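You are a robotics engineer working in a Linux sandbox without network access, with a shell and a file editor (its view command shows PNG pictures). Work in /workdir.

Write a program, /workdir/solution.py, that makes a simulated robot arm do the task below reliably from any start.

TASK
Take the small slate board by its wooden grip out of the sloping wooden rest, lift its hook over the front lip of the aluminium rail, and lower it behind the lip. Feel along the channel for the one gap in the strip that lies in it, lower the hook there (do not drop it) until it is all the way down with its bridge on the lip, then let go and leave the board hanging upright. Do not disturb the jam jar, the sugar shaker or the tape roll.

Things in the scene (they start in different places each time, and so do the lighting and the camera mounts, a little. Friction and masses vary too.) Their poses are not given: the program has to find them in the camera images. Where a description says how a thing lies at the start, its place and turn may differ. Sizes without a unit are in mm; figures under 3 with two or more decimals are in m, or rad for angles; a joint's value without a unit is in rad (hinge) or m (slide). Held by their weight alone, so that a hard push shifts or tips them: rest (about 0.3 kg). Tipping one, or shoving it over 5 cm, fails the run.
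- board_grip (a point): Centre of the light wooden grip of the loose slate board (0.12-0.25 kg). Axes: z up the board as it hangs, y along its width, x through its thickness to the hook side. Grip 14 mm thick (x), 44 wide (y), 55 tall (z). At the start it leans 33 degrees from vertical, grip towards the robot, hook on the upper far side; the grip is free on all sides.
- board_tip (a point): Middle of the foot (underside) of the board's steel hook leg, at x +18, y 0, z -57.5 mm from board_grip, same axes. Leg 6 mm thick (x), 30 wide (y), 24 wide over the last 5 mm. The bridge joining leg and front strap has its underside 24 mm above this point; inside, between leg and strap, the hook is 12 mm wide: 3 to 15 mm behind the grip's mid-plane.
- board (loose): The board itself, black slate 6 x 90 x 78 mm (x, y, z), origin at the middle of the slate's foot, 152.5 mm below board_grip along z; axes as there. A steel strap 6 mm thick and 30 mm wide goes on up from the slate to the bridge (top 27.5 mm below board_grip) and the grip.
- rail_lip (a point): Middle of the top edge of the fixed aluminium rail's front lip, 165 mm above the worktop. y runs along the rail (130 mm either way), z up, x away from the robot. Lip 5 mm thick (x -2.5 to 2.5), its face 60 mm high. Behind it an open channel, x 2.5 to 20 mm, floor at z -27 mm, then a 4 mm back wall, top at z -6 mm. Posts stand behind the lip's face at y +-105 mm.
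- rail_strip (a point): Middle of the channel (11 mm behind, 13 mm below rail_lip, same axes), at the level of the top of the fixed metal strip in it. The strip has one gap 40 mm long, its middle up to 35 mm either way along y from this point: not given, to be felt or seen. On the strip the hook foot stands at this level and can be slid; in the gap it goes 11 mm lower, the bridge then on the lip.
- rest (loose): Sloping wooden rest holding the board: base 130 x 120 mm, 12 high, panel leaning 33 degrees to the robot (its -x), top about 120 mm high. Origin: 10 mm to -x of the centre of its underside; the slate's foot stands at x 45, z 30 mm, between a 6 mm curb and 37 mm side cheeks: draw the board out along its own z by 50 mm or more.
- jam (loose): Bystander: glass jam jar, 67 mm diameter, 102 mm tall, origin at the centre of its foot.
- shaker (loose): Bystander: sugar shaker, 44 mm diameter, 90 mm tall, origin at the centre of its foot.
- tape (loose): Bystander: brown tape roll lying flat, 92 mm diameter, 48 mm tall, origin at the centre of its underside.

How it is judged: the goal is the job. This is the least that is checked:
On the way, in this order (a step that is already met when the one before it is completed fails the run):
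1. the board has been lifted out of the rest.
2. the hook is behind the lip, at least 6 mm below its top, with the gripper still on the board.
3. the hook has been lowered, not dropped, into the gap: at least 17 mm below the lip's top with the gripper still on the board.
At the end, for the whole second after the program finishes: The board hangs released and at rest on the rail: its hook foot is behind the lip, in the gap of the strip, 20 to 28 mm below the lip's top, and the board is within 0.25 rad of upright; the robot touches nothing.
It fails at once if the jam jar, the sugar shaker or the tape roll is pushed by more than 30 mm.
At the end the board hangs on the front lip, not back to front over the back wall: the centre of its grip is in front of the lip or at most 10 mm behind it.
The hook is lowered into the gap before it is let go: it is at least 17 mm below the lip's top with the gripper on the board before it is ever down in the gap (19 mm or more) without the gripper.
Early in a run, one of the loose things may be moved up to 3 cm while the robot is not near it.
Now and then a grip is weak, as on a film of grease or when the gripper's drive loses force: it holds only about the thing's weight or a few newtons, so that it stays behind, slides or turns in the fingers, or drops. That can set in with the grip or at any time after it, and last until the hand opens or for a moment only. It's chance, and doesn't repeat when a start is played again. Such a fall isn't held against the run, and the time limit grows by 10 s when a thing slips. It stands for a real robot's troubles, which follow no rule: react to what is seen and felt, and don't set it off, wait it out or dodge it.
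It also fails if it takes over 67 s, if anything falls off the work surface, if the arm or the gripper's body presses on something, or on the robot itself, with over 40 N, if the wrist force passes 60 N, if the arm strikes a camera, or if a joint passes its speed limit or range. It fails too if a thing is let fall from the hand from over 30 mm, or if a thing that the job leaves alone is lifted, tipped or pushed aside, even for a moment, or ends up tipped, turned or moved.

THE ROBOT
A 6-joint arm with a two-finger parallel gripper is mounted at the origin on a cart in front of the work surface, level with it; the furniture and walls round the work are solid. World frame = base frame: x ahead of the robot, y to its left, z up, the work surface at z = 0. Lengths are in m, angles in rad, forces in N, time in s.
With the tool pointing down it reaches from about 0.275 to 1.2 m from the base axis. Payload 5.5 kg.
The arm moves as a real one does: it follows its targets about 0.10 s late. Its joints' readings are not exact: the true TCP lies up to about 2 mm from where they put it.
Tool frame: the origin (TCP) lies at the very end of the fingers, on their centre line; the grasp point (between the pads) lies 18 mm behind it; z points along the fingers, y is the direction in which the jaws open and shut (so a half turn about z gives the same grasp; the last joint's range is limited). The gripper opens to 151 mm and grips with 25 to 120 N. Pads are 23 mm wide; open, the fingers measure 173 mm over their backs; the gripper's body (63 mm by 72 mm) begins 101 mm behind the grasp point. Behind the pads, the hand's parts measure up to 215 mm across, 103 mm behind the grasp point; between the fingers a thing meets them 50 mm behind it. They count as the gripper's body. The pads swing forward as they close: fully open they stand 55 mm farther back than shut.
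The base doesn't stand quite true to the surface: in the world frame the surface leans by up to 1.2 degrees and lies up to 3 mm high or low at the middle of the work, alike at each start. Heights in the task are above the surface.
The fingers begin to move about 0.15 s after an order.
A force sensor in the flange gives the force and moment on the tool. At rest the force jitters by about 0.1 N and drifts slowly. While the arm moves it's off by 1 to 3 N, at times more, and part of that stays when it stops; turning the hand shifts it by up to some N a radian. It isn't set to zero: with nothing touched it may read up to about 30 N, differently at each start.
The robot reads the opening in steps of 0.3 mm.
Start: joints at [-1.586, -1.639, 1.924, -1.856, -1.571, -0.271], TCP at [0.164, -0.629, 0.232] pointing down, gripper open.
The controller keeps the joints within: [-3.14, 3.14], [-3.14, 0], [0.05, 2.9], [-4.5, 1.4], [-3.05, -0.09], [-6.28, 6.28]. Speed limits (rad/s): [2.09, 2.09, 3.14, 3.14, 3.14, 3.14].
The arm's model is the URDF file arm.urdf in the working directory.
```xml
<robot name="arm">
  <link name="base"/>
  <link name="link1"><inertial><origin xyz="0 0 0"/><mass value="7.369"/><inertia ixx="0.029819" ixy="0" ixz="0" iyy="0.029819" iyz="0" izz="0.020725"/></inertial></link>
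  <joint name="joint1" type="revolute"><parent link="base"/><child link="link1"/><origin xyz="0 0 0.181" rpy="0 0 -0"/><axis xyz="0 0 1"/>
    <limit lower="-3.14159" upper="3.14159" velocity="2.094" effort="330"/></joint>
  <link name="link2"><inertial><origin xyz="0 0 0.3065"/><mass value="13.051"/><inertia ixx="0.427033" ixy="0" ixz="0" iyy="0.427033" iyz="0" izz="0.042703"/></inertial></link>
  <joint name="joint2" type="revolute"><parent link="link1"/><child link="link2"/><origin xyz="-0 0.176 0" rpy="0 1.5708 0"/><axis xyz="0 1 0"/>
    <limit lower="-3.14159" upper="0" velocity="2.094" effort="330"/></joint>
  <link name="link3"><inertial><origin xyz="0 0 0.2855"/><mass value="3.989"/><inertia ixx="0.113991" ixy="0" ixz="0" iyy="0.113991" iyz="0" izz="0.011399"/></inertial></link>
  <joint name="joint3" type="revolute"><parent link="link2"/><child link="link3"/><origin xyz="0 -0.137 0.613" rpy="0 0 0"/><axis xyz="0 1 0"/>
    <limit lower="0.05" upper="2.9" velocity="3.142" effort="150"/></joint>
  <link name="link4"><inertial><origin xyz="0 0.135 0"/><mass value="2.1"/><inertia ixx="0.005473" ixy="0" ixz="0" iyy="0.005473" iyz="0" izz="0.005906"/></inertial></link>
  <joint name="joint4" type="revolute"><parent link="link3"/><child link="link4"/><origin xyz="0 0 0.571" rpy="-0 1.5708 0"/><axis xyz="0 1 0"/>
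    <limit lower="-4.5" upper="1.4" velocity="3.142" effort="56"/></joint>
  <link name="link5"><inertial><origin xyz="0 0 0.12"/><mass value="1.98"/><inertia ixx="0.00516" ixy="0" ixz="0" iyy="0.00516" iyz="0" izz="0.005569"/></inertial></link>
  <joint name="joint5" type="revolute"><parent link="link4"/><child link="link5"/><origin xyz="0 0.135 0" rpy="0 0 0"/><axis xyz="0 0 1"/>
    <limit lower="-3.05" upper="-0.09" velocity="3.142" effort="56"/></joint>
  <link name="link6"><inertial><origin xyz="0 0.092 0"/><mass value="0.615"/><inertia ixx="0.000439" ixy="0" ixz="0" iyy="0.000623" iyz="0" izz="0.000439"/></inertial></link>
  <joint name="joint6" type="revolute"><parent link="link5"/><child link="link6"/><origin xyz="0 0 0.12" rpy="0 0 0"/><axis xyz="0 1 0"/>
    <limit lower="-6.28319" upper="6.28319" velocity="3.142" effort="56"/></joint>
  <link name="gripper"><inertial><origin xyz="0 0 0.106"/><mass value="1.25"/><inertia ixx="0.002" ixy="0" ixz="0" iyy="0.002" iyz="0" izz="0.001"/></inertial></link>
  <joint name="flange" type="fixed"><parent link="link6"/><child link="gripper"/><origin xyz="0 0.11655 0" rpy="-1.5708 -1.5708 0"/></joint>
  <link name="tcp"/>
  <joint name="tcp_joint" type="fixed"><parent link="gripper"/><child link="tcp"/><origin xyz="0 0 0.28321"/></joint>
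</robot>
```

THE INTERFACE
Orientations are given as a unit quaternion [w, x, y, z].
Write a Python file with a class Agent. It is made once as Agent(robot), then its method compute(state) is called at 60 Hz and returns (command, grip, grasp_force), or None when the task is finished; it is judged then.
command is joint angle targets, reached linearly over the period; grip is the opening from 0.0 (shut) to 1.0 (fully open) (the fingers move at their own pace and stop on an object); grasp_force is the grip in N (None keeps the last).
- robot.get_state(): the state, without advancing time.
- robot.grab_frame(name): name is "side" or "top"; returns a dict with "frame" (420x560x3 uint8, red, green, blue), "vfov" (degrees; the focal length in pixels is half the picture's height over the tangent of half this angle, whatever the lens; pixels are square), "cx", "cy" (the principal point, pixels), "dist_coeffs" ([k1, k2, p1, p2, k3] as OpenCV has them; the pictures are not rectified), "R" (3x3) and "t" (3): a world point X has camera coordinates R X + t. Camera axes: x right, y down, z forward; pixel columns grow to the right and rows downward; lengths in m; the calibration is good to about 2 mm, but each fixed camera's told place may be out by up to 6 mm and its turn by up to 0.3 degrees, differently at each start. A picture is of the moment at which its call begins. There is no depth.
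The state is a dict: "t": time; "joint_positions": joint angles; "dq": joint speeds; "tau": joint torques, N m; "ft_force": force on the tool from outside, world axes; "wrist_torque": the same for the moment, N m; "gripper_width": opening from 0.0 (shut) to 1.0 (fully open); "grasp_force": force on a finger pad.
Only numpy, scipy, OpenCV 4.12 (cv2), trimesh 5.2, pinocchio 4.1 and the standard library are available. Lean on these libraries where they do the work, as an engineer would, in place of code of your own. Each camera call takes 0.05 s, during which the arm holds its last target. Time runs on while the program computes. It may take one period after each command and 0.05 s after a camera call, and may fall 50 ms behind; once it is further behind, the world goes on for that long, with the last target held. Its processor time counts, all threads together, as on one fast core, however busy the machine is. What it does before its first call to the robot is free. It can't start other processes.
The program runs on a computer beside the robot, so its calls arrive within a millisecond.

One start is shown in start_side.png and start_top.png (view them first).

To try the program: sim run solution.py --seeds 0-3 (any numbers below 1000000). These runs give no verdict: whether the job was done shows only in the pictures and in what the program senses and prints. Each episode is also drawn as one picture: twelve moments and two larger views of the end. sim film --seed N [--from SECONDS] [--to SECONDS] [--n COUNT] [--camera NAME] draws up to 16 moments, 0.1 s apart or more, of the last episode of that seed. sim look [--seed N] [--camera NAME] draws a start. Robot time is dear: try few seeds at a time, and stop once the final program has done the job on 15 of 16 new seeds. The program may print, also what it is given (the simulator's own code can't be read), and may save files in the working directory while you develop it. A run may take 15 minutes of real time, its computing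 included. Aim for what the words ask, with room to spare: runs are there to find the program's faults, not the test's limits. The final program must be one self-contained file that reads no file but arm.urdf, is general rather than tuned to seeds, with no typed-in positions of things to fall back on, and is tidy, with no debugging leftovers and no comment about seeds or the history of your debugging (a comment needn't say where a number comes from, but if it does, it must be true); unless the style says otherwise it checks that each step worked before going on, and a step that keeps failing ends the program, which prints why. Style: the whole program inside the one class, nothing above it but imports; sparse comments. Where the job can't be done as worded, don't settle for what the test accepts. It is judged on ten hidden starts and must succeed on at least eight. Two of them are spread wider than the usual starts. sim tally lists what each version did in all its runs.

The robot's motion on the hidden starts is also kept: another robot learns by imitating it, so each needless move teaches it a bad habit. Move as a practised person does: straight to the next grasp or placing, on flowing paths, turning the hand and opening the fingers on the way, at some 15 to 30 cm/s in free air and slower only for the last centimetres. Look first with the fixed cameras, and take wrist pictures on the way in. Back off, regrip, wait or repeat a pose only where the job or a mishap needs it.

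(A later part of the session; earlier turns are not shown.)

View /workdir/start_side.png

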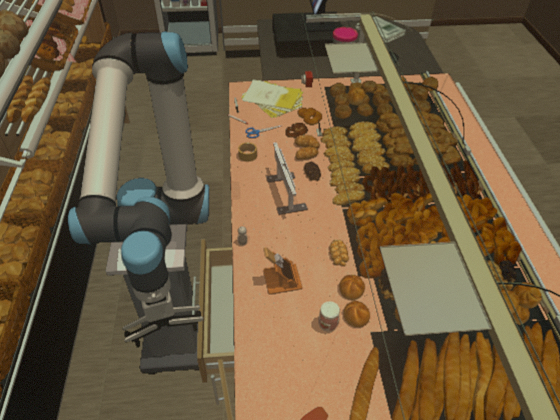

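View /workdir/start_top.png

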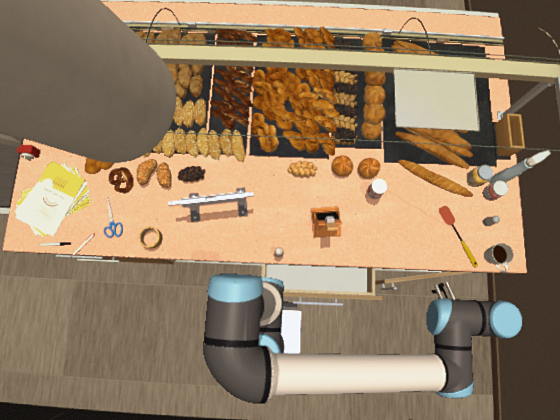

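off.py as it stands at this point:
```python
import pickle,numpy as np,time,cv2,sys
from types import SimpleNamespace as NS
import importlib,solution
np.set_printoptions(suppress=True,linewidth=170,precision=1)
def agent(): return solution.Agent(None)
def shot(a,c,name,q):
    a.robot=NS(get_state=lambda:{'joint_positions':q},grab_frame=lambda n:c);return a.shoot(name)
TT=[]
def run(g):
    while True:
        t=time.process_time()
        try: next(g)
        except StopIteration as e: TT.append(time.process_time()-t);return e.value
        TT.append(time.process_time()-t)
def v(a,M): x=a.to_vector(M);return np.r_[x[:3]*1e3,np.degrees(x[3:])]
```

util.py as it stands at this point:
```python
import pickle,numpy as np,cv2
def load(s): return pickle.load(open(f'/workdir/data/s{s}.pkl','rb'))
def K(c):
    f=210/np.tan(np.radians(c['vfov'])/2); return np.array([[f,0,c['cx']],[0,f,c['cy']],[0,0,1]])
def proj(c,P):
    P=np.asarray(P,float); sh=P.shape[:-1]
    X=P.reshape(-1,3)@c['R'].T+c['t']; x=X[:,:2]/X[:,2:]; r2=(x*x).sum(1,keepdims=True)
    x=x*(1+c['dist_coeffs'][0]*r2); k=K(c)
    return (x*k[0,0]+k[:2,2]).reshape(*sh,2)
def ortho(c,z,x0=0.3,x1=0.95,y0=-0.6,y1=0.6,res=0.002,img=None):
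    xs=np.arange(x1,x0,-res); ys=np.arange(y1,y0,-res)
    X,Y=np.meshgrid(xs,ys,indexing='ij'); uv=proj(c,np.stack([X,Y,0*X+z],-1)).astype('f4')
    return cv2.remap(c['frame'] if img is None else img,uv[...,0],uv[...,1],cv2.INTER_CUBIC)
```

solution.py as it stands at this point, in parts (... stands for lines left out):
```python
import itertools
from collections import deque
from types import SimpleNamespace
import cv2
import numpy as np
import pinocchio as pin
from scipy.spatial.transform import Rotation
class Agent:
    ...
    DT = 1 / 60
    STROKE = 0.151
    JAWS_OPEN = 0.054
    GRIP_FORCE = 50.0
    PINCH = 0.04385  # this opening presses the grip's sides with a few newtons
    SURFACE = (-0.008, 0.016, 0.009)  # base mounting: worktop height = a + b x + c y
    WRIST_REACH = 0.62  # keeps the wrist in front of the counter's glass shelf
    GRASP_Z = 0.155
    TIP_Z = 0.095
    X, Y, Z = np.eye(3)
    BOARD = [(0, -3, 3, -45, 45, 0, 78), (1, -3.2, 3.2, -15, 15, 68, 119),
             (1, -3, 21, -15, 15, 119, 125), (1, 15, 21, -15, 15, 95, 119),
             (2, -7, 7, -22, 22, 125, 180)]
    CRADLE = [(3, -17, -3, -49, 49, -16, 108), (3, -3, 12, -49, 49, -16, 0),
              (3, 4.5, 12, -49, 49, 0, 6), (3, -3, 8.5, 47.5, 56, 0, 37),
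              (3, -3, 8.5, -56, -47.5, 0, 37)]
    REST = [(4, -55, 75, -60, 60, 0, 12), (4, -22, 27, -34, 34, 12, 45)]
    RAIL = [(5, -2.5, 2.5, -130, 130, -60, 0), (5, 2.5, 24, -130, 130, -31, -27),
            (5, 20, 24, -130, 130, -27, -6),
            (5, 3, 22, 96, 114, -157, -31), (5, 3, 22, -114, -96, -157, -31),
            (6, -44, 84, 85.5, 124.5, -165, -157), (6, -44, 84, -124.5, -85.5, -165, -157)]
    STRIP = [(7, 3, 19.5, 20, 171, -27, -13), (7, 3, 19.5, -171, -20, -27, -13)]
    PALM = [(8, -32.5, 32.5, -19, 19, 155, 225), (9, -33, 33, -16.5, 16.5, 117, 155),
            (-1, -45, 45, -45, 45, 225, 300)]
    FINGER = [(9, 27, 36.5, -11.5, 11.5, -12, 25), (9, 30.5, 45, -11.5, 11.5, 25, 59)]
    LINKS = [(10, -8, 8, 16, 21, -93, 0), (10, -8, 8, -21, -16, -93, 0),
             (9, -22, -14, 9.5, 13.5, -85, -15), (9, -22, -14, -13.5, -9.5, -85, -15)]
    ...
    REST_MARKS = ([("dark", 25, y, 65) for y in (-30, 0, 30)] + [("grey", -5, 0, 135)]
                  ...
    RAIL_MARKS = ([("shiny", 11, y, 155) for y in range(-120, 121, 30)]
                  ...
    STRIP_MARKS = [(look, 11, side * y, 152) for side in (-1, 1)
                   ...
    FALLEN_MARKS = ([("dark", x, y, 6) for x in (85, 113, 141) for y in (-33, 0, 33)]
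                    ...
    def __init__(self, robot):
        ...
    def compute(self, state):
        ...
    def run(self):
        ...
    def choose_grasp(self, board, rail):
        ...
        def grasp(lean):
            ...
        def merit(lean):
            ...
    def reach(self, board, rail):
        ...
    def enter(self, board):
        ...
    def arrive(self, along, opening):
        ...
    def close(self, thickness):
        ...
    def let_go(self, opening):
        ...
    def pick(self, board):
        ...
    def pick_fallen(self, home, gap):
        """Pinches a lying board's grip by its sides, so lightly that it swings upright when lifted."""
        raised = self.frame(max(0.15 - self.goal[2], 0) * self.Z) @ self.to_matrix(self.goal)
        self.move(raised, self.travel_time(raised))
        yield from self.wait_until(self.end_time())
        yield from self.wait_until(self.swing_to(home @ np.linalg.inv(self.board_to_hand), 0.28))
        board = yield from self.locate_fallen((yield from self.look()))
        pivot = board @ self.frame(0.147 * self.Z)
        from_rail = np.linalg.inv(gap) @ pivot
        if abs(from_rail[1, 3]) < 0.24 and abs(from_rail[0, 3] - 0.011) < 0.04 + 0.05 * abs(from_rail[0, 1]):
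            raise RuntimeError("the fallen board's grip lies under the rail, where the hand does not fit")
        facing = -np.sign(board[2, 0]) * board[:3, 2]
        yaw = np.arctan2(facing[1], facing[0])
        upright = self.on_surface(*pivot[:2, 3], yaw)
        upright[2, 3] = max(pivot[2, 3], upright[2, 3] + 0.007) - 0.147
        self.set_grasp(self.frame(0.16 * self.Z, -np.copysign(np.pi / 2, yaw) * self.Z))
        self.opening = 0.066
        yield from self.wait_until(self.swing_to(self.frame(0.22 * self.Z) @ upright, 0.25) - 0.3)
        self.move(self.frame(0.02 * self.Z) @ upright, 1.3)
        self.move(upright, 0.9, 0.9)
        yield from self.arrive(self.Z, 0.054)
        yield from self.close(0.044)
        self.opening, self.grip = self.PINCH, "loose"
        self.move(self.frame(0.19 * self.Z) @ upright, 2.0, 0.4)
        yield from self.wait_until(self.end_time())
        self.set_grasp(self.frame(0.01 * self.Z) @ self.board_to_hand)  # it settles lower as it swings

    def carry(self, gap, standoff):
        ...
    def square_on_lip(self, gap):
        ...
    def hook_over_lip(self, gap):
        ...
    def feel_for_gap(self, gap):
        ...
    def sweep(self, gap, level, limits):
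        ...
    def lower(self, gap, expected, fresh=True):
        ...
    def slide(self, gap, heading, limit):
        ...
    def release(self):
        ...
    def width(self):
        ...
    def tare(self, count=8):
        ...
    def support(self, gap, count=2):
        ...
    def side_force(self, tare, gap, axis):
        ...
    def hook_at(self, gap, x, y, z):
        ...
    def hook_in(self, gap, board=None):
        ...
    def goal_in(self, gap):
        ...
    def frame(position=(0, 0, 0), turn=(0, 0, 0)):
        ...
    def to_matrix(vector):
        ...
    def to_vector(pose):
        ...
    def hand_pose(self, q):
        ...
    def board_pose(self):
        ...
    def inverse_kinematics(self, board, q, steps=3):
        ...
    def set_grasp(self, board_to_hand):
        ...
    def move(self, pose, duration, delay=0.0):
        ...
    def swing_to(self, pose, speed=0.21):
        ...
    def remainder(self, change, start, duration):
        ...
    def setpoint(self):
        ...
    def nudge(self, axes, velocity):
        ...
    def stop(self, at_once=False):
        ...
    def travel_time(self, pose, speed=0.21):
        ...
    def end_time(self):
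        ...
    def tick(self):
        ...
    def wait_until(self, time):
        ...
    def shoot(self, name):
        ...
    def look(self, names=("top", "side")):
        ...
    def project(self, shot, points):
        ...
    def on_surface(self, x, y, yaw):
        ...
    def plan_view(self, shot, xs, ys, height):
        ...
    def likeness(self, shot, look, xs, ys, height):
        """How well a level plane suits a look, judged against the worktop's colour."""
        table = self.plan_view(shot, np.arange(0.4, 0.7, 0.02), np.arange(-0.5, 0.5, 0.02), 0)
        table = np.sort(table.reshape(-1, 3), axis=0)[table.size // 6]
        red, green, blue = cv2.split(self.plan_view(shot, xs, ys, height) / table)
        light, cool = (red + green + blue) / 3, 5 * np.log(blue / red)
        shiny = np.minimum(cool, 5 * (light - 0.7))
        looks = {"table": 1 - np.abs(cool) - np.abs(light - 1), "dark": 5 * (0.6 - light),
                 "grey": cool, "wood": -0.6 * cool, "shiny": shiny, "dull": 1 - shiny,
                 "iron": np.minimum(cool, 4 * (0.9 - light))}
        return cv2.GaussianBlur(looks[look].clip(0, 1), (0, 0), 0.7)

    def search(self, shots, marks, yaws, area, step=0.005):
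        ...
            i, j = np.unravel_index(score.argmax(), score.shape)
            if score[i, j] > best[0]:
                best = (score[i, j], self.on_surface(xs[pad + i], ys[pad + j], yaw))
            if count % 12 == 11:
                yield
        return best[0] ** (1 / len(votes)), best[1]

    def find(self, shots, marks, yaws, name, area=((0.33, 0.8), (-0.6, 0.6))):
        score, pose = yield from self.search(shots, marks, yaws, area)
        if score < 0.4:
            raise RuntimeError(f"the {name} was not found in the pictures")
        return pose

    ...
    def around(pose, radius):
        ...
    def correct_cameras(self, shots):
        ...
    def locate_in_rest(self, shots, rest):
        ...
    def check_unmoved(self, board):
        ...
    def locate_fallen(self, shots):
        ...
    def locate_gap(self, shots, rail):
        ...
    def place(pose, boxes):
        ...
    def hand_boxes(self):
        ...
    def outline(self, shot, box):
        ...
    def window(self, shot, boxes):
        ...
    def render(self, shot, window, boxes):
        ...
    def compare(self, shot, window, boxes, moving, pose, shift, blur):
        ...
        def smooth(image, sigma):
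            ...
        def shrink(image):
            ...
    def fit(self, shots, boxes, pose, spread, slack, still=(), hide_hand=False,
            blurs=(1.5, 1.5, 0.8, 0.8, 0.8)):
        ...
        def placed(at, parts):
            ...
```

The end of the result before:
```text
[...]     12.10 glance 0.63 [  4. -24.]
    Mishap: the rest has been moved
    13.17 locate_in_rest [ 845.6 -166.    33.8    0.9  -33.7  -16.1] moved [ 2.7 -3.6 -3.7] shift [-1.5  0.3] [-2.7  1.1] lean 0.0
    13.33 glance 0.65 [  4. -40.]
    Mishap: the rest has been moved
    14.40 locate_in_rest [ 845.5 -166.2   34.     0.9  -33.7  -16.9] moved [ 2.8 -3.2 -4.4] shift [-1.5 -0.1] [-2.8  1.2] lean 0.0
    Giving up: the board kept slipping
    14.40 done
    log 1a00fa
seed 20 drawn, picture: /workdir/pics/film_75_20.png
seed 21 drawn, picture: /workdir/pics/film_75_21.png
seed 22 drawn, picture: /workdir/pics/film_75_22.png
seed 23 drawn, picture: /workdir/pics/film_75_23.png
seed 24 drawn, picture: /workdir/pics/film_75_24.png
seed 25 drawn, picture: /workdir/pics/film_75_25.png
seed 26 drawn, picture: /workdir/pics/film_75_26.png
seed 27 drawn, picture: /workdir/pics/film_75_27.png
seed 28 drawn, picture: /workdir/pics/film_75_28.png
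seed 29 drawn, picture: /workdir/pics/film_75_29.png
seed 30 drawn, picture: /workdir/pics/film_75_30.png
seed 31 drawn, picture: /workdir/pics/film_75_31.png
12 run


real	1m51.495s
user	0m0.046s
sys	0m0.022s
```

```bash
cd /workdir; python - <<'E'
from off import *
log,shots,info=pickle.load(open('logs/s31.pkl','rb'));a=agent()
sh=[shot(a,c,n,q) for t,n,q,c in shots[:2]]
print(a.search and [(round(r[0],2),v(a,r[1])) for r in [run(a.search(sh,a.REST_MARKS,range(-60,61,6),((.33,.72),(-.6,.6))))]])
cv2.imwrite('/tmp/A.png',cv2.resize(np.hstack([h.frame for h in sh])[...,::-1],None,fx=1.7,fy=1.7,interpolation=cv2.INTER_CUBIC))
E
```

View /tmp/A.png

```text
[(np.float32(0.77), array([ 510. , -205. ,   -1.7,    0.2,   -1. ,   18. ]))]
```

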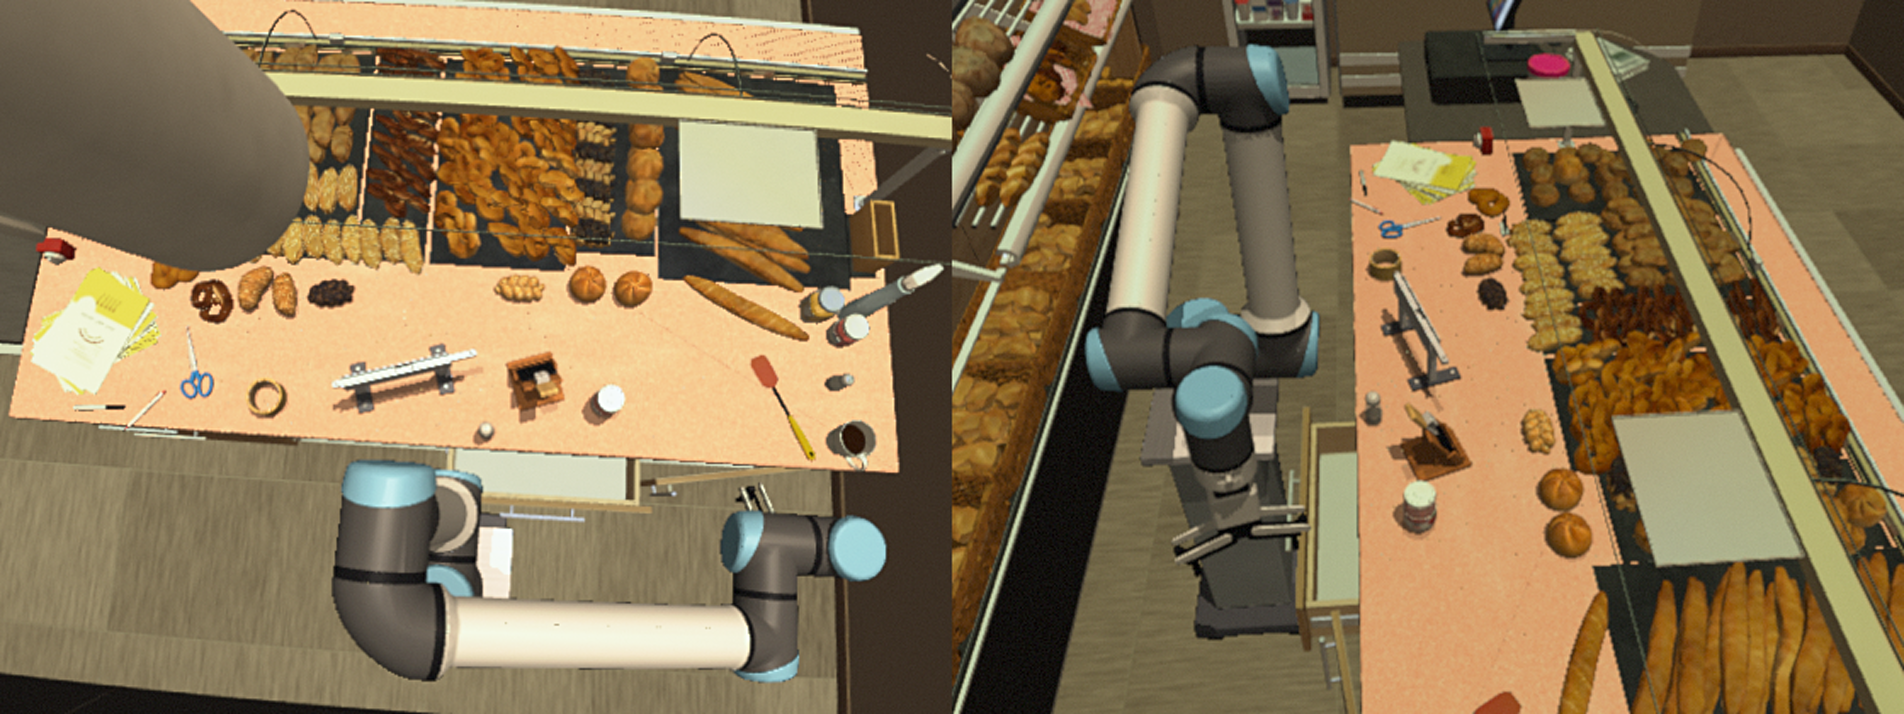

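```bash
cd /workdir; cat > margin.py <<'E'
from off import *
import glob,re
from util import load
S={}
for s in(0,1): d=load(s);S[s]=[(0,n,d['state']['joint_positions'],d['frames'][0][n]) for n in('top','side')]
for f in glob.glob('logs/s*.pkl'): S[int(re.findall(r'\d+',f)[0])]=pickle.load(open(f,'rb'))[1][:2]
out=[]
for s in sorted(S):
    a=agent();sh=[shot(a,c,n,q) for t,n,q,c in S[s]];row=[s]
    for marks,yaws in((a.REST_MARKS,range(-60,61,6)),(a.RAIL_MARKS,range(-42,43,3))):
        sc,p=run(a.search(sh,marks,yaws,((.33,.72),(-.6,.6))));x,y=p[:2,3]
        fl=max(run(a.search(sh,marks,yaws,A))[0] for A in(((.33,.82),(-.6,y-.06)),((.33,.82),(y+.06,.6)),((x+.05,.82),(y-.06,y+.06))))
        row+=[sc,fl,x,y]
    out.append(row)
np.set_printoptions(precision=2);o=np.array(out)
if len(sys.argv)>1: print(o)
print('min',o.min(0),'\nmax',o.max(0),'\nmargin',(o[:,1]-o[:,2]).min(),(o[:,5]-o[:,6]).min())
E
export OMP_NUM_THREADS=1; python margin.py; python - <<'E'
s=open('solution.py').read()
def rep(a,b):
    global s
    assert s.count(a)==1,a;s=s.replace(a,b)
rep('"grey": cool,','"steel": np.minimum(cool, 5 * (light - 0.35)),\n                ')
s=s.replace('("grey"','("steel"')
rep("return cv2.GaussianBlur(looks[look].clip(0, 1), (0, 0), 0.7)","return cv2.GaussianBlur(looks[look].clip(0, 1), (0, 0), 0.7)")
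rep("area=((0.33, 0.8), (-0.6, 0.6))","area=((0.33, 0.75), (-0.6, 0.6))")
rep("> 0.011:","> 0.014:")
rep("self.set_grasp(self.frame(0.01 * self.Z) @ self.board_to_hand)  # it settles lower as it swings","# Swinging about a corner of the pads leaves the board lower and to one side.\n        self.set_grasp(self.frame((0.007 * np.sign(board[2, 0]), 0, 0.01)) @ self.board_to_hand)")
open('solution.py','w').write(s)
E
python margin.py 1
```

```text
min [ 0.    0.77  0.64  0.45 -0.36  0.68  0.33  0.42  0.04] 
max [31.    0.95  0.82  0.63 -0.09  0.93  0.5   0.64  0.32] 
margin -0.004534721374511719 0.28352245688438416
[[ 0.    0.91  0.49  0.58 -0.19  0.82  0.48  0.52  0.24]
 [ 1.    0.91  0.51  0.54 -0.28  0.85  0.38  0.53  0.13]
 [ 2.    0.93  0.55  0.56 -0.25  0.86  0.41  0.52  0.29]
 [ 3.    0.95  0.52  0.47 -0.22  0.91  0.43  0.53  0.18]
 [ 4.    0.93  0.46  0.61 -0.2   0.91  0.45  0.52  0.22]
 [ 5.    0.92  0.51  0.61 -0.21  0.88  0.43  0.46  0.3 ]
 [ 6.    0.94  0.49  0.57 -0.26  0.83  0.43  0.52  0.23]
 [ 7.    0.93  0.48  0.47 -0.11  0.86  0.45  0.52  0.26]
 [ 8.    0.94  0.49  0.54 -0.2   0.88  0.48  0.46  0.2 ]
 [ 9.    0.83  0.5   0.63 -0.24  0.68  0.33  0.57  0.1 ]
 [10.    0.87  0.49  0.56 -0.36  0.83  0.41  0.48  0.2 ]
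 [11.    0.91  0.46  0.45 -0.2   0.88  0.47  0.49  0.28]
 [12.    0.92  0.53  0.47 -0.27  0.85  0.43  0.47  0.32]
 [13.    0.87  0.48  0.63 -0.22  0.82  0.41  0.49  0.28]
 [14.    0.92  0.5   0.56 -0.28  0.89  0.46  0.51  0.24]
 [20.    0.89  0.46  0.49 -0.25  0.9   0.5   0.64  0.08]
 [21.    0.88  0.49  0.52 -0.2   0.72  0.35  0.61  0.17]
 [22.    0.95  0.5   0.52 -0.29  0.85  0.43  0.49  0.25]
 [23.    0.89  0.49  0.58 -0.19  0.84  0.43  0.49  0.17]
 [24.    0.89  0.53  0.49 -0.19  0.78  0.42  0.52  0.26]
 [25.    0.87  0.51  0.57 -0.25  0.75  0.39  0.56  0.21]
 [26.    0.94  0.51  0.46 -0.26  0.93  0.49  0.46  0.04]
 [27.    0.91  0.48  0.5  -0.28  0.91  0.5   0.42  0.3 ]
 [28.    0.93  0.44  0.6  -0.09  0.86  0.46  0.46  0.17]
 [29.    0.94  0.5   0.51 -0.29  0.89  0.42  0.49  0.08]
 [30.    0.91  0.52  0.49 -0.3   0.92  0.49  0.45  0.1 ]
 [31.    0.77  0.46  0.51 -0.2   0.69  0.41  0.49  0.14]]
min [ 0.    0.77  0.44  0.45 -0.36  0.68  0.33  0.42  0.04] 
max [31.    0.95  0.55  0.63 -0.09  0.93  0.5   0.64  0.32] 
margin 0.31715089082717896 0.28352245688438416
```

```bash
cd /workdir; sed -n 1,520p solution.py; awk 'length>112' solution.py | wc -l; wc -l solution.py
```

```text
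import itertools
from collections import deque
from types import SimpleNamespace

import cv2
import numpy as np
import pinocchio as pin
from scipy.spatial.transform import Rotation


class Agent:
    """Takes the slate board from its rest and hangs it in the rail's gap.

    The job is one generator that yields once per control period. Motions are given as
    poses of the board's frame. Shapes are boxes (material, x0, x1, y0, y1, z0, z1) in mm.
    """

    DT = 1 / 60
    STROKE = 0.151
    JAWS_OPEN = 0.054
    GRIP_FORCE = 50.0
    PINCH = 0.04385  # this opening presses the grip's sides with a few newtons
    SURFACE = (-0.008, 0.016, 0.009)  # base mounting: worktop height = a + b x + c y
    WRIST_REACH = 0.62  # keeps the wrist in front of the counter's glass shelf
    GRASP_Z = 0.155
    TIP_Z = 0.095
    X, Y, Z = np.eye(3)

    BOARD = [(0, -3, 3, -45, 45, 0, 78), (1, -3.2, 3.2, -15, 15, 68, 119),
             (1, -3, 21, -15, 15, 119, 125), (1, 15, 21, -15, 15, 95, 119),
             (2, -7, 7, -22, 22, 125, 180)]
    CRADLE = [(3, -17, -3, -49, 49, -16, 108), (3, -3, 12, -49, 49, -16, 0),
              (3, 4.5, 12, -49, 49, 0, 6), (3, -3, 8.5, 47.5, 56, 0, 37),
              (3, -3, 8.5, -56, -47.5, 0, 37)]
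    REST = [(4, -55, 75, -60, 60, 0, 12), (4, -22, 27, -34, 34, 12, 45)]
    RAIL = [(5, -2.5, 2.5, -130, 130, -60, 0), (5, 2.5, 24, -130, 130, -31, -27),
            (5, 20, 24, -130, 130, -27, -6),
            (5, 3, 22, 96, 114, -157, -31), (5, 3, 22, -114, -96, -157, -31),
            (6, -44, 84, 85.5, 124.5, -165, -157), (6, -44, 84, -124.5, -85.5, -165, -157)]
    STRIP = [(7, 3, 19.5, 20, 171, -27, -13), (7, 3, 19.5, -171, -20, -27, -13)]
    PALM = [(8, -32.5, 32.5, -19, 19, 155, 225), (9, -33, 33, -16.5, 16.5, 117, 155),
            (-1, -45, 45, -45, 45, 225, 300)]
    FINGER = [(9, 27, 36.5, -11.5, 11.5, -12, 25), (9, 30.5, 45, -11.5, 11.5, 25, 59)]
    LINKS = [(10, -8, 8, 16, 21, -93, 0), (10, -8, 8, -21, -16, -93, 0),
             (9, -22, -14, 9.5, 13.5, -85, -15), (9, -22, -14, -13.5, -9.5, -85, -15)]

    # Points (look, x, y, z) by which a thing is picked out in the pictures.
    REST_MARKS = ([("dark", 25, y, 65) for y in (-30, 0, 30)] + [("steel", -5, 0, 135)]
                  + [("wood", x, y, 12) for x in (-45, 65) for y in (-48, 0, 48)]
                  + [("table", x, y, 0) for x in (-75, 95) for y in (-45, 45)]
                  + [("table", x, y, 0) for x in (-35, 50) for y in (-80, 80)])
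    RAIL_MARKS = ([("shiny", 11, y, 155) for y in range(-120, 121, 30)]
                  + [("iron", x, y, 6) for x in (-36, -15, 50, 77) for y in (-115, -95, 95, 115)])
    STRIP_MARKS = [(look, 11, side * y, 152) for side in (-1, 1)
                   for look, ys in (("shiny", (146, 156, 166)), ("dull", (176, 186, 196)))
                   for y in ys]
    FALLEN_MARKS = ([("dark", x, y, 6) for x in (85, 113, 141) for y in (-33, 0, 33)]
                    + [("steel", 42, 0, 22), ("wood", -12, 0, 16), ("wood", 12, 0, 16)]
                    + [("table", x, y, 0) for x, y in ((113, -60), (113, 60), (168, 0), (50, -35), (50, 35))])

    def __init__(self, robot):
        cv2.setNumThreads(1)
        self.robot = robot
        self.model = pin.buildModelFromUrdf("arm.urdf")
        self.data = self.model.createData()
        self.tcp = self.model.getFrameId("tcp")
        self.corner_index = np.array(list(itertools.product((0, 1), repeat=3)))
        self.hand_to_tcp = self.frame((0, 0, -0.018), np.pi * (self.X - self.Y) / np.sqrt(2))
        self.rest_to_board = self.frame((0.045, 0, 0.030), -np.radians(33) * self.Y)
        self.board_to_hand = np.eye(4)
        self.shift = {"top": np.zeros(2), "side": np.zeros(2)}
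        self.wrenches = deque(maxlen=8)
        self.opening = self.STROKE
        self.moves = []
        self.swing = (np.zeros(6), 0.0, 1.0)
        self.clock = self.lead = self.sent = 0.0
        self.state = self.q = self.command = self.goal = self.unloaded = None
        self.force, self.grip, self.gripped_at = self.GRIP_FORCE, "open", 0.0
        self.gap = None
        self.job, self.background = self.run(), iter(())

    def compute(self, state):
        if self.state is None:
            self.state = state
            self.q = self.command = np.array(state["joint_positions"])
            self.set_grasp(np.eye(4))
        self.clock += min(state["t"] - self.state["t"], 0.07)
        self.state = state
        self.wrenches.append(np.r_[state["ft_force"], state["wrist_torque"]])
        try:
            next(self.job)
            next(self.background, None)
        except StopIteration:
            return None
        except RuntimeError as error:
            print("Giving up:", error)
            return None
        self.q = self.inverse_kinematics(self.to_matrix(self.setpoint()), self.q)
        step = self.q - self.remainder(*self.swing) - self.command
        # The clock is slowed when a joint would come near its speed limit.
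        elapsed = max(self.clock + self.lead - self.sent, self.DT)
        excess = max(1.0, np.max(np.abs(step) / self.model.velocityLimit) / (0.65 * elapsed))
        self.clock -= elapsed * (1 - 1 / excess)
        self.sent = self.clock + self.lead
        self.command = self.command + step / excess
        return self.command, self.opening / self.STROKE, self.force

    # ---- The job ----

    def run(self):
        home = self.hand_pose(self.q)
        first = [self.shoot(name) for name in self.shift]
        rest = yield from self.find(first, self.REST_MARKS, range(-60, 61, 6), "rest")
        rail = yield from self.find(first, self.RAIL_MARKS, range(-42, 43, 3), "rail")
        arrival = self.reach(rest @ self.rest_to_board, rail)
        yield from self.wait_until(arrival - 0.45)
        shots = yield from self.look()
        yield from self.correct_cameras(shots)
        board = yield from self.locate_in_rest(shots, rest)
        if board is None:
            raise RuntimeError("the board is not in its rest")
        self.background = self.locate_gap(first, rail)
        for _ in range(5):
            try:
                if board is not None:
                    yield from self.pick(board)
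                    yield from self.carry(self.gap, 0.032)
                else:
                    yield from self.pick_fallen(home, self.gap)
                    yield from self.carry(self.gap, 0.05)
                    yield from self.square_on_lip(self.gap)
                yield from self.hook_over_lip(self.gap)
                yield from self.feel_for_gap(self.gap)
                yield from self.release()
                return
            except ValueError as mishap:
                print("Mishap:", mishap)
            self.stop()
            self.let_go(self.JAWS_OPEN)
            yield from self.wait_until(self.clock + 0.6)
            if board is not None:
                board = yield from self.locate_in_rest((yield from self.look()), rest)
        raise RuntimeError("the board kept slipping")

    def choose_grasp(self, board, rail):
        """Grips across the thickness, leaning sideways only to keep the wrist off the base."""
        def grasp(lean):
            return self.frame(self.GRASP_Z * self.Z, np.radians(lean) * self.X)

        def merit(lean):
            wrist = board @ self.frame(0.06 * self.Z) @ grasp(lean) @ [0, 0, 0.382, 1]
            hanging = rail @ grasp(lean) @ [0, 0, 0.3, 1]
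            return (min(np.hypot(*wrist[:2]), 0.32) - 2 * max(hanging[0] - self.WRIST_REACH, 0)
                    - 1e-4 * abs(lean))

        self.set_grasp(grasp(max(range(-35, 36, 5), key=merit)))

    def reach(self, board, rail):
        """Swings round the base to just above the grip; returns when the swing will end."""
        self.choose_grasp(board, rail)
        self.opening = self.JAWS_OPEN
        arrival = self.swing_to(board @ self.frame(0.11 * self.Z))
        self.move(board @ self.frame(0.06 * self.Z), 1.0, arrival - 0.4 - self.clock)
        return arrival

    def enter(self, board):
        """Straddles the grip, a touch to the hook side so that closing does not press the rest."""
        above = board @ self.frame((0.0025, 0, 0.06))
        aside = np.linalg.norm((np.linalg.inv(above) @ self.to_matrix(self.goal))[:2, 3])
        delay = min(10 * aside, 0.2 + aside / 0.15)
        self.move(above, 0.4 + delay)
        self.move(above @ self.frame(-0.06 * self.Z), 0.9, delay)

    def arrive(self, along, opening):
        """Sees the strokes out, narrowing the jaws at the end; backs off if the fingers strike."""
        tare = self.tare()
        while self.clock < self.end_time():
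            if self.clock > self.end_time() - 0.3:
                self.opening = opening
            if (self.tare(3) - tare)[:3] @ along > 8:
                self.stop(at_once=True)
                self.move(self.frame(0.05 * along) @ self.to_matrix(self.goal), 0.6)
                yield from self.wait_until(self.end_time())
                raise ValueError("the fingers struck something")
            yield

    def close(self, thickness):
        deadline = self.clock + 1.0
        while self.state["grasp_force"] < 0.5 * self.GRIP_FORCE and self.clock < deadline:
            self.opening = max(self.opening - 0.06 * self.DT, 0.0)
            yield
        if abs(self.width() - thickness) > 0.005:
            raise ValueError("the fingers missed the grip")
        self.opening, self.grip, self.gripped_at = 0.0, "firm", self.clock

    def let_go(self, opening):
        self.opening, self.force, self.grip = opening, self.GRIP_FORCE, "open"

    def pick(self, board):
        """Grips the board and draws it along itself; a grip that fades is taken afresh."""
        along = board[:3, 2]
        self.enter(board)
        yield from self.check_unmoved(board)
        yield from self.arrive(along, 0.024)
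        seated = self.to_matrix(self.goal)
        for _ in range(3):
            yield from self.close(0.014)
            self.move(seated @ self.frame(0.065 * self.Z), 0.8)
            while self.clock < self.end_time() - 0.3 and self.grip != "weak":
                yield from self.tick()
            if self.grip != "weak":
                return
            print("Mishap: the grip is weak, so the board goes back into the rest")
            self.stop()
            drawn = np.linalg.norm(self.goal[:3] - seated[:3, 3])
            self.move(seated @ self.frame(-0.002 * self.X), 0.3 + drawn / 0.04)
            tare = self.tare()
            while self.clock < self.end_time() and (self.tare(2) - tare)[:3] @ along < 8:
                yield from self.tick()
            self.stop(at_once=True)
            self.let_go(0.026)
            self.move(seated, 0.4, 0.3)
            yield from self.wait_until(self.end_time())
        raise RuntimeError("the grip stays weak")

    def pick_fallen(self, home, gap):
        """Pinches a lying board's grip by its sides, so lightly that it swings upright when lifted."""
        raised = self.frame(max(0.15 - self.goal[2], 0) * self.Z) @ self.to_matrix(self.goal)
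        self.move(raised, self.travel_time(raised))
        yield from self.wait_until(self.end_time())
        yield from self.wait_until(self.swing_to(home @ np.linalg.inv(self.board_to_hand), 0.28))
        board = yield from self.locate_fallen((yield from self.look()))
        pivot = board @ self.frame(0.147 * self.Z)
        from_rail = np.linalg.inv(gap) @ pivot
        if abs(from_rail[1, 3]) < 0.24 and abs(from_rail[0, 3] - 0.011) < 0.04 + 0.05 * abs(from_rail[0, 1]):
            raise RuntimeError("the fallen board's grip lies under the rail, where the hand does not fit")
        facing = -np.sign(board[2, 0]) * board[:3, 2]
        yaw = np.arctan2(facing[1], facing[0])
        upright = self.on_surface(*pivot[:2, 3], yaw)
        upright[2, 3] = max(pivot[2, 3], upright[2, 3] + 0.007) - 0.147
        self.set_grasp(self.frame(0.16 * self.Z, -np.copysign(np.pi / 2, yaw) * self.Z))
        self.opening = 0.066
        yield from self.wait_until(self.swing_to(self.frame(0.22 * self.Z) @ upright, 0.25) - 0.3)
        self.move(self.frame(0.02 * self.Z) @ upright, 1.3)
        self.move(upright, 0.9, 0.9)
        yield from self.arrive(self.Z, 0.054)
        yield from self.close(0.044)
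        self.opening, self.grip = self.PINCH, "loose"
        self.move(self.frame(0.19 * self.Z) @ upright, 2.0, 0.4)
        yield from self.wait_until(self.end_time())
        # Swinging about a corner of the pads leaves the board lower and to one side.
        self.set_grasp(self.frame((0.007 * np.sign(board[2, 0]), 0, 0.01)) @ self.board_to_hand)

    def carry(self, gap, standoff):
        """Arches the board over the things on the worktop to the front of the lip."""
        start = self.to_matrix(self.goal)
        front = self.hook_at(gap, -standoff, -0.014, 0.015)
        behind_lip = (np.linalg.inv(gap) @ start)[0, 3] > -0.025
        high = [pose.copy() for pose in (start, front)]
        for pose in high:
            pose[2, 3] = 0.22 if behind_lip else 0.145  # clear even if the board slides in the fingers
        rise = max(0.9, (high[0][2, 3] - start[2, 3]) / 0.16)
        duration, delay = self.travel_time(front), rise - (0.5 if behind_lip else 0.65)
        self.move(high[0], rise)
        self.move(high[1], duration, delay)
        self.move(front, 1.0, delay + duration - (0.5 if behind_lip else 0.6))
        yield from self.wait_until(self.end_time() - 0.25)

    def square_on_lip(self, gap):
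        """Lets the lip's face push a loosely held board upright, then grips it firmly."""
        self.move(self.hook_at(gap, -0.0055, -0.014, 0.017), 1.3)
        yield from self.wait_until(self.end_time() + 0.15)
        yield from self.close(0.044)
        self.move(self.hook_at(gap, -0.022, -0.014, 0.017), 0.5)
        yield from self.wait_until(self.end_time() + 0.15)

    def hook_over_lip(self, gap):
        """Moves in, hook above the lip, until the slate touches the lip's face."""
        for _ in range(4):
            _, y, z = self.goal_in(gap)
            self.move(self.hook_at(gap, -0.02, y, z), 0.6)
            tare = self.tare(3)
            x = self.hook_in(gap)[0]
            while self.side_force(tare, gap, self.X) > (-1.0 if x > -0.012 else -2.0):
                x = self.hook_in(gap)[0]
                if x > 0.02:
                    raise RuntimeError("the lip was not felt")
                tare += 0.03 * (self.tare(1) - tare)
                self.nudge(gap, 0.02 * self.X)
                yield from self.tick()
            self.stop()
            if x > -0.015:
                self.move(self.hook_at(gap, x - 0.003, y, z), 0.25)
                return
            print("Mishap: the board has slid down and its hook meets the lip")
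            self.move(self.hook_at(gap, -0.034, y, z), 0.4)
            self.move(self.hook_at(gap, -0.034, y, z + 0.015), 0.5, 0.15)
            yield from self.wait_until(self.end_time() + 0.15)
        raise RuntimeError("the hook does not clear the lip")

    def feel_for_gap(self, gap):
        """Sets the hook on the strip just short of the gap and slides it until it sinks in.

        A grip that gives way cannot drag the hook far, so it goes to where the gap was seen.
        """
        yield from self.wait_until(self.clock + 0.15)
        if self.grip == "firm":
            level = yield from self.lower(gap, self.goal_in(gap)[2] - 0.028)
            if (yield from self.sweep(gap, level, [0.012, -0.035, 0.035])):
                return
            if self.grip == "firm":
                raise RuntimeError("the gap was not found")
        print("Mishap: the grip gives way, so the hook goes straight to the gap")
        self.grip = "nursed"
        x, y, z = self.goal_in(gap)
        self.move(self.hook_at(gap, x, 0.001, max(z, -0.012)), 0.1 + abs(y) / 0.025)
        yield from self.wait_until(self.end_time() + 0.15)
        level = yield from self.lower(gap, -0.02)
        if level > -0.0215 and not (yield from self.sweep(gap, level, [0.01, -0.008, 0.001])):
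            print("The grip is too weak to feel the gap's ends; the board is left where the gap was seen")

    def sweep(self, gap, level, limits):
        """Slides to each limit in turn; true once the hook has sunk, or is stopped both ways."""
        wall = None
        for limit in limits:
            heading = np.sign(limit - self.hook_in(gap)[1])
            for _ in range(8):
                if self.grip == "weak":
                    return False
                event = yield from self.slide(gap, heading, limit)
                if event != "free":
                    break
                self.move(self.frame(heading * 0.005 * gap[:3, 1]) @ self.to_matrix(self.goal), 0.4)
                depth = yield from self.lower(gap, level - 0.011)
                if depth < level - 0.0085:
                    return True
            y = self.hook_in(gap)[1]
            if event == "wall" and wall is not None and abs(y - wall) < 0.018:
                self.move(self.frame((wall - y) / 2 * gap[:3, 1]) @ self.to_matrix(self.goal), 0.4)
                yield from self.wait_until(self.end_time())
                return True
            wall = y if event == "wall" else None
            if event == "end":
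                yield from self.lower(gap, level, fresh=False)
        return False

    def lower(self, gap, expected, fresh=True):
        """Lowers the hook until it bears firmly or the grip gives way; returns its height."""
        start = self.clock
        free_at = z = self.hook_in(gap)[2]
        while fresh and self.clock < start + 0.1 or self.support(gap) < 4.5:
            z = self.hook_in(gap)[2]
            if fresh and self.clock < start + 0.1:
                self.unloaded = self.tare(4)
            if self.support(gap) < 1.8:
                free_at = z
            if free_at - z > 0.0025 and self.grip == "firm":
                self.grip = "weak"
            if self.grip == "weak":
                break
            if z < -0.04:
                raise RuntimeError("the hook missed the rail")
            self.nudge(gap, -np.clip(4 * (z - expected - 0.002), 0.008, 0.028) * self.Z)
            yield from self.tick()
        self.goal[2] += z - 0.0002 - self.goal_in(gap)[2]
        yield from self.wait_until(self.clock + 0.15)
        return z

    def slide(self, gap, heading, limit):
        """Slides the hook along with a light pressure until it loses its footing or is stopped."""
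        start = self.clock
        while heading * (self.hook_in(gap)[1] - limit) < 0 and self.grip != "weak":
            support = self.support(gap, 4)
            if self.clock > start + 0.2:
                if support < 1.0:
                    return "free"
                if heading * self.side_force(self.unloaded, gap, self.Y) < -4.0:
                    return "wall"
            self.nudge(gap, (0, heading * 0.014, np.clip(0.0006 * (support - 3.0), -0.002, 0.004)))
            yield from self.tick()
        return "end"

    def release(self):
        held, deadline = self.width(), self.clock + 1.5
        self.let_go(held + 0.028)
        while self.width() < held + 0.018:
            if self.clock > deadline:
                raise RuntimeError("the fingers do not open")
            yield
        self.move(self.frame(0.07 * self.Z) @ self.to_matrix(self.goal), 0.6)
        yield from self.wait_until(self.end_time() + 0.1)

    # ---- Touch ----

    def width(self):
        return self.state["gripper_width"] * self.STROKE

    def tare(self, count=8):
        return np.mean(list(self.wrenches)[-count:], axis=0)

    def support(self, gap, count=2):
        return (self.tare(count) - self.unloaded)[:3] @ gap[:3, 2]

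    def side_force(self, tare, gap, axis):
        """Force on the hook along a rail axis, from the moment, which is the quieter signal."""
        hand = self.hand_pose(self.state["joint_positions"])
        lever = (self.board_pose() @ [0.018, 0, self.TIP_Z, 1] - hand @ [0, 0, 0.265, 1])[:3]
        change = self.tare(1) - tare
        moment = change[3:] - np.cross(lever, gap[:3, 2] * (change[:3] @ gap[:3, 2]))
        arm = np.cross(lever, gap[:3, :3] @ axis)
        return moment @ arm / (arm @ arm)

    def hook_at(self, gap, x, y, z):
        """Upright board pose with its mid-plane at x, y and the hook's foot at z."""
        return gap @ self.frame((x, y, z - self.TIP_Z))

    def hook_in(self, gap, board=None):
        board = self.board_pose() if board is None else board
        return (np.linalg.inv(gap) @ board @ [0, 0, self.TIP_Z, 1])[:3]

    def goal_in(self, gap):
        return self.hook_in(gap, self.to_matrix(self.goal))

    # ---- Motion ----

    @staticmethod
    def frame(position=(0, 0, 0), turn=(0, 0, 0)):
        return pin.SE3(pin.exp3(np.array(turn, float)), np.array(position, float)).homogeneous

    @staticmethod
    def to_matrix(vector):
        return pin.SE3(pin.rpy.rpyToMatrix(vector[3:]), vector[:3]).homogeneous

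    @staticmethod
    def to_vector(pose):
        return np.r_[pose[:3, 3], Rotation.from_matrix(pose[:3, :3]).as_euler("xyz")]

    def hand_pose(self, q):
        pin.framesForwardKinematics(self.model, self.data, np.asarray(q))
        return self.data.oMf[self.tcp].homogeneous @ np.linalg.inv(self.hand_to_tcp)

    def board_pose(self):
        return self.hand_pose(self.state["joint_positions"]) @ np.linalg.inv(self.board_to_hand)

    def inverse_kinematics(self, board, q, steps=3):
        target = pin.SE3(board @ self.board_to_hand @ self.hand_to_tcp)
        for _ in range(steps):
            jacobian = pin.computeFrameJacobian(self.model, self.data, q, self.tcp)
            pin.framesForwardKinematics(self.model, self.data, q)
            error = pin.log6(self.data.oMf[self.tcp].actInv(target)).vector
            step = np.linalg.solve(jacobian.T @ jacobian + 1e-5 * np.eye(6), jacobian.T @ error)
            q = np.clip(q + step / max(1.0, 5 * np.abs(step).max()),
                        self.model.lowerPositionLimit + 0.03, self.model.upperPositionLimit - 0.03)
        return q

    def set_grasp(self, board_to_hand):
        self.board_to_hand = board_to_hand
        self.goal = self.to_vector(self.hand_pose(self.q) @ np.linalg.inv(board_to_hand))
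        self.moves = []

    def move(self, pose, duration, delay=0.0):
        """Adds a smooth stroke to a new goal; strokes that overlap in time blend."""
        goal = self.to_vector(pose)
        self.moves.append((goal - self.goal, self.clock + delay, duration))
        self.goal = goal

    def swing_to(self, pose, speed=0.21):
        """A stroke that is straight in joint space; returns when it will end."""
        start = self.hand_pose(self.q)
        wrists = [hand @ [0, 0, 0.382, 1] for hand in (start, pose @ self.board_to_hand)]
        turn = np.diff([np.arctan2(y, x) for x, y, _, _ in wrists])[0]
        q = self.inverse_kinematics(pose, self.q + turn * np.array([1, 0, 0, 0, 0, 1]), 40)
        if not np.allclose(self.hand_pose(q), pose @ self.board_to_hand, atol=2e-3):
            raise RuntimeError("the board is out of reach")
        duration = max(self.travel_time(pose, speed), np.max(np.abs(q - self.q) / self.model.velocityLimit) / 0.3)
        self.swing = (q - self.q, self.clock, duration)
        self.q, self.goal, self.moves = q, self.to_vector(pose), []
        return self.clock + duration

    def remainder(self, change, start, duration):
        u = np.clip((self.clock + self.lead - start) / duration, 0, 1)
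        return change * (1 - u * u * (3 - 2 * u))

    def setpoint(self):
        return self.goal - sum(self.remainder(*move) for move in self.moves)

    def nudge(self, axes, velocity):
        self.goal[:3] += axes[:3, :3] @ velocity * self.DT

    def stop(self, at_once=False):
        """Ends all strokes at the present setpoint, or at the arm's lagging pose."""
        self.goal = self.to_vector(self.board_pose()) if at_once else self.setpoint()
        self.moves = []

    def travel_time(self, pose, speed=0.21):
        start, end = (p @ self.board_to_hand for p in (self.to_matrix(self.goal), pose))
        turn = np.linalg.norm(pin.log3(start[:3, :3].T @ end[:3, :3]))
        return max(np.linalg.norm(end[:3, 3] - start[:3, 3]) / speed, min(turn / 0.5, 1 + turn / 1.2), 0.7)

    def end_time(self):
        return max([start + duration for _, start, duration in self.moves], default=self.clock)

    def tick(self):
        """Lets one period pass, watching the grip and tightening it if it sags."""
        yield
        if self.grip == "open" or self.clock < self.gripped_at + 0.08:
            return
        pad = self.state["grasp_force"]
        if self.width() < 0.007 or (self.grip == "loose" and pad < 0.1):
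            raise ValueError("the board slipped out of the fingers")
        if self.grip == "firm" and pad < 0.94 * self.GRIP_FORCE:
            self.grip, self.force = "weak", 120.0

    def wait_until(self, time):
        while self.clock < time:
            yield from self.tick()

    # ---- Vision ----

    def shoot(self, name):
8
787 solution.py
```

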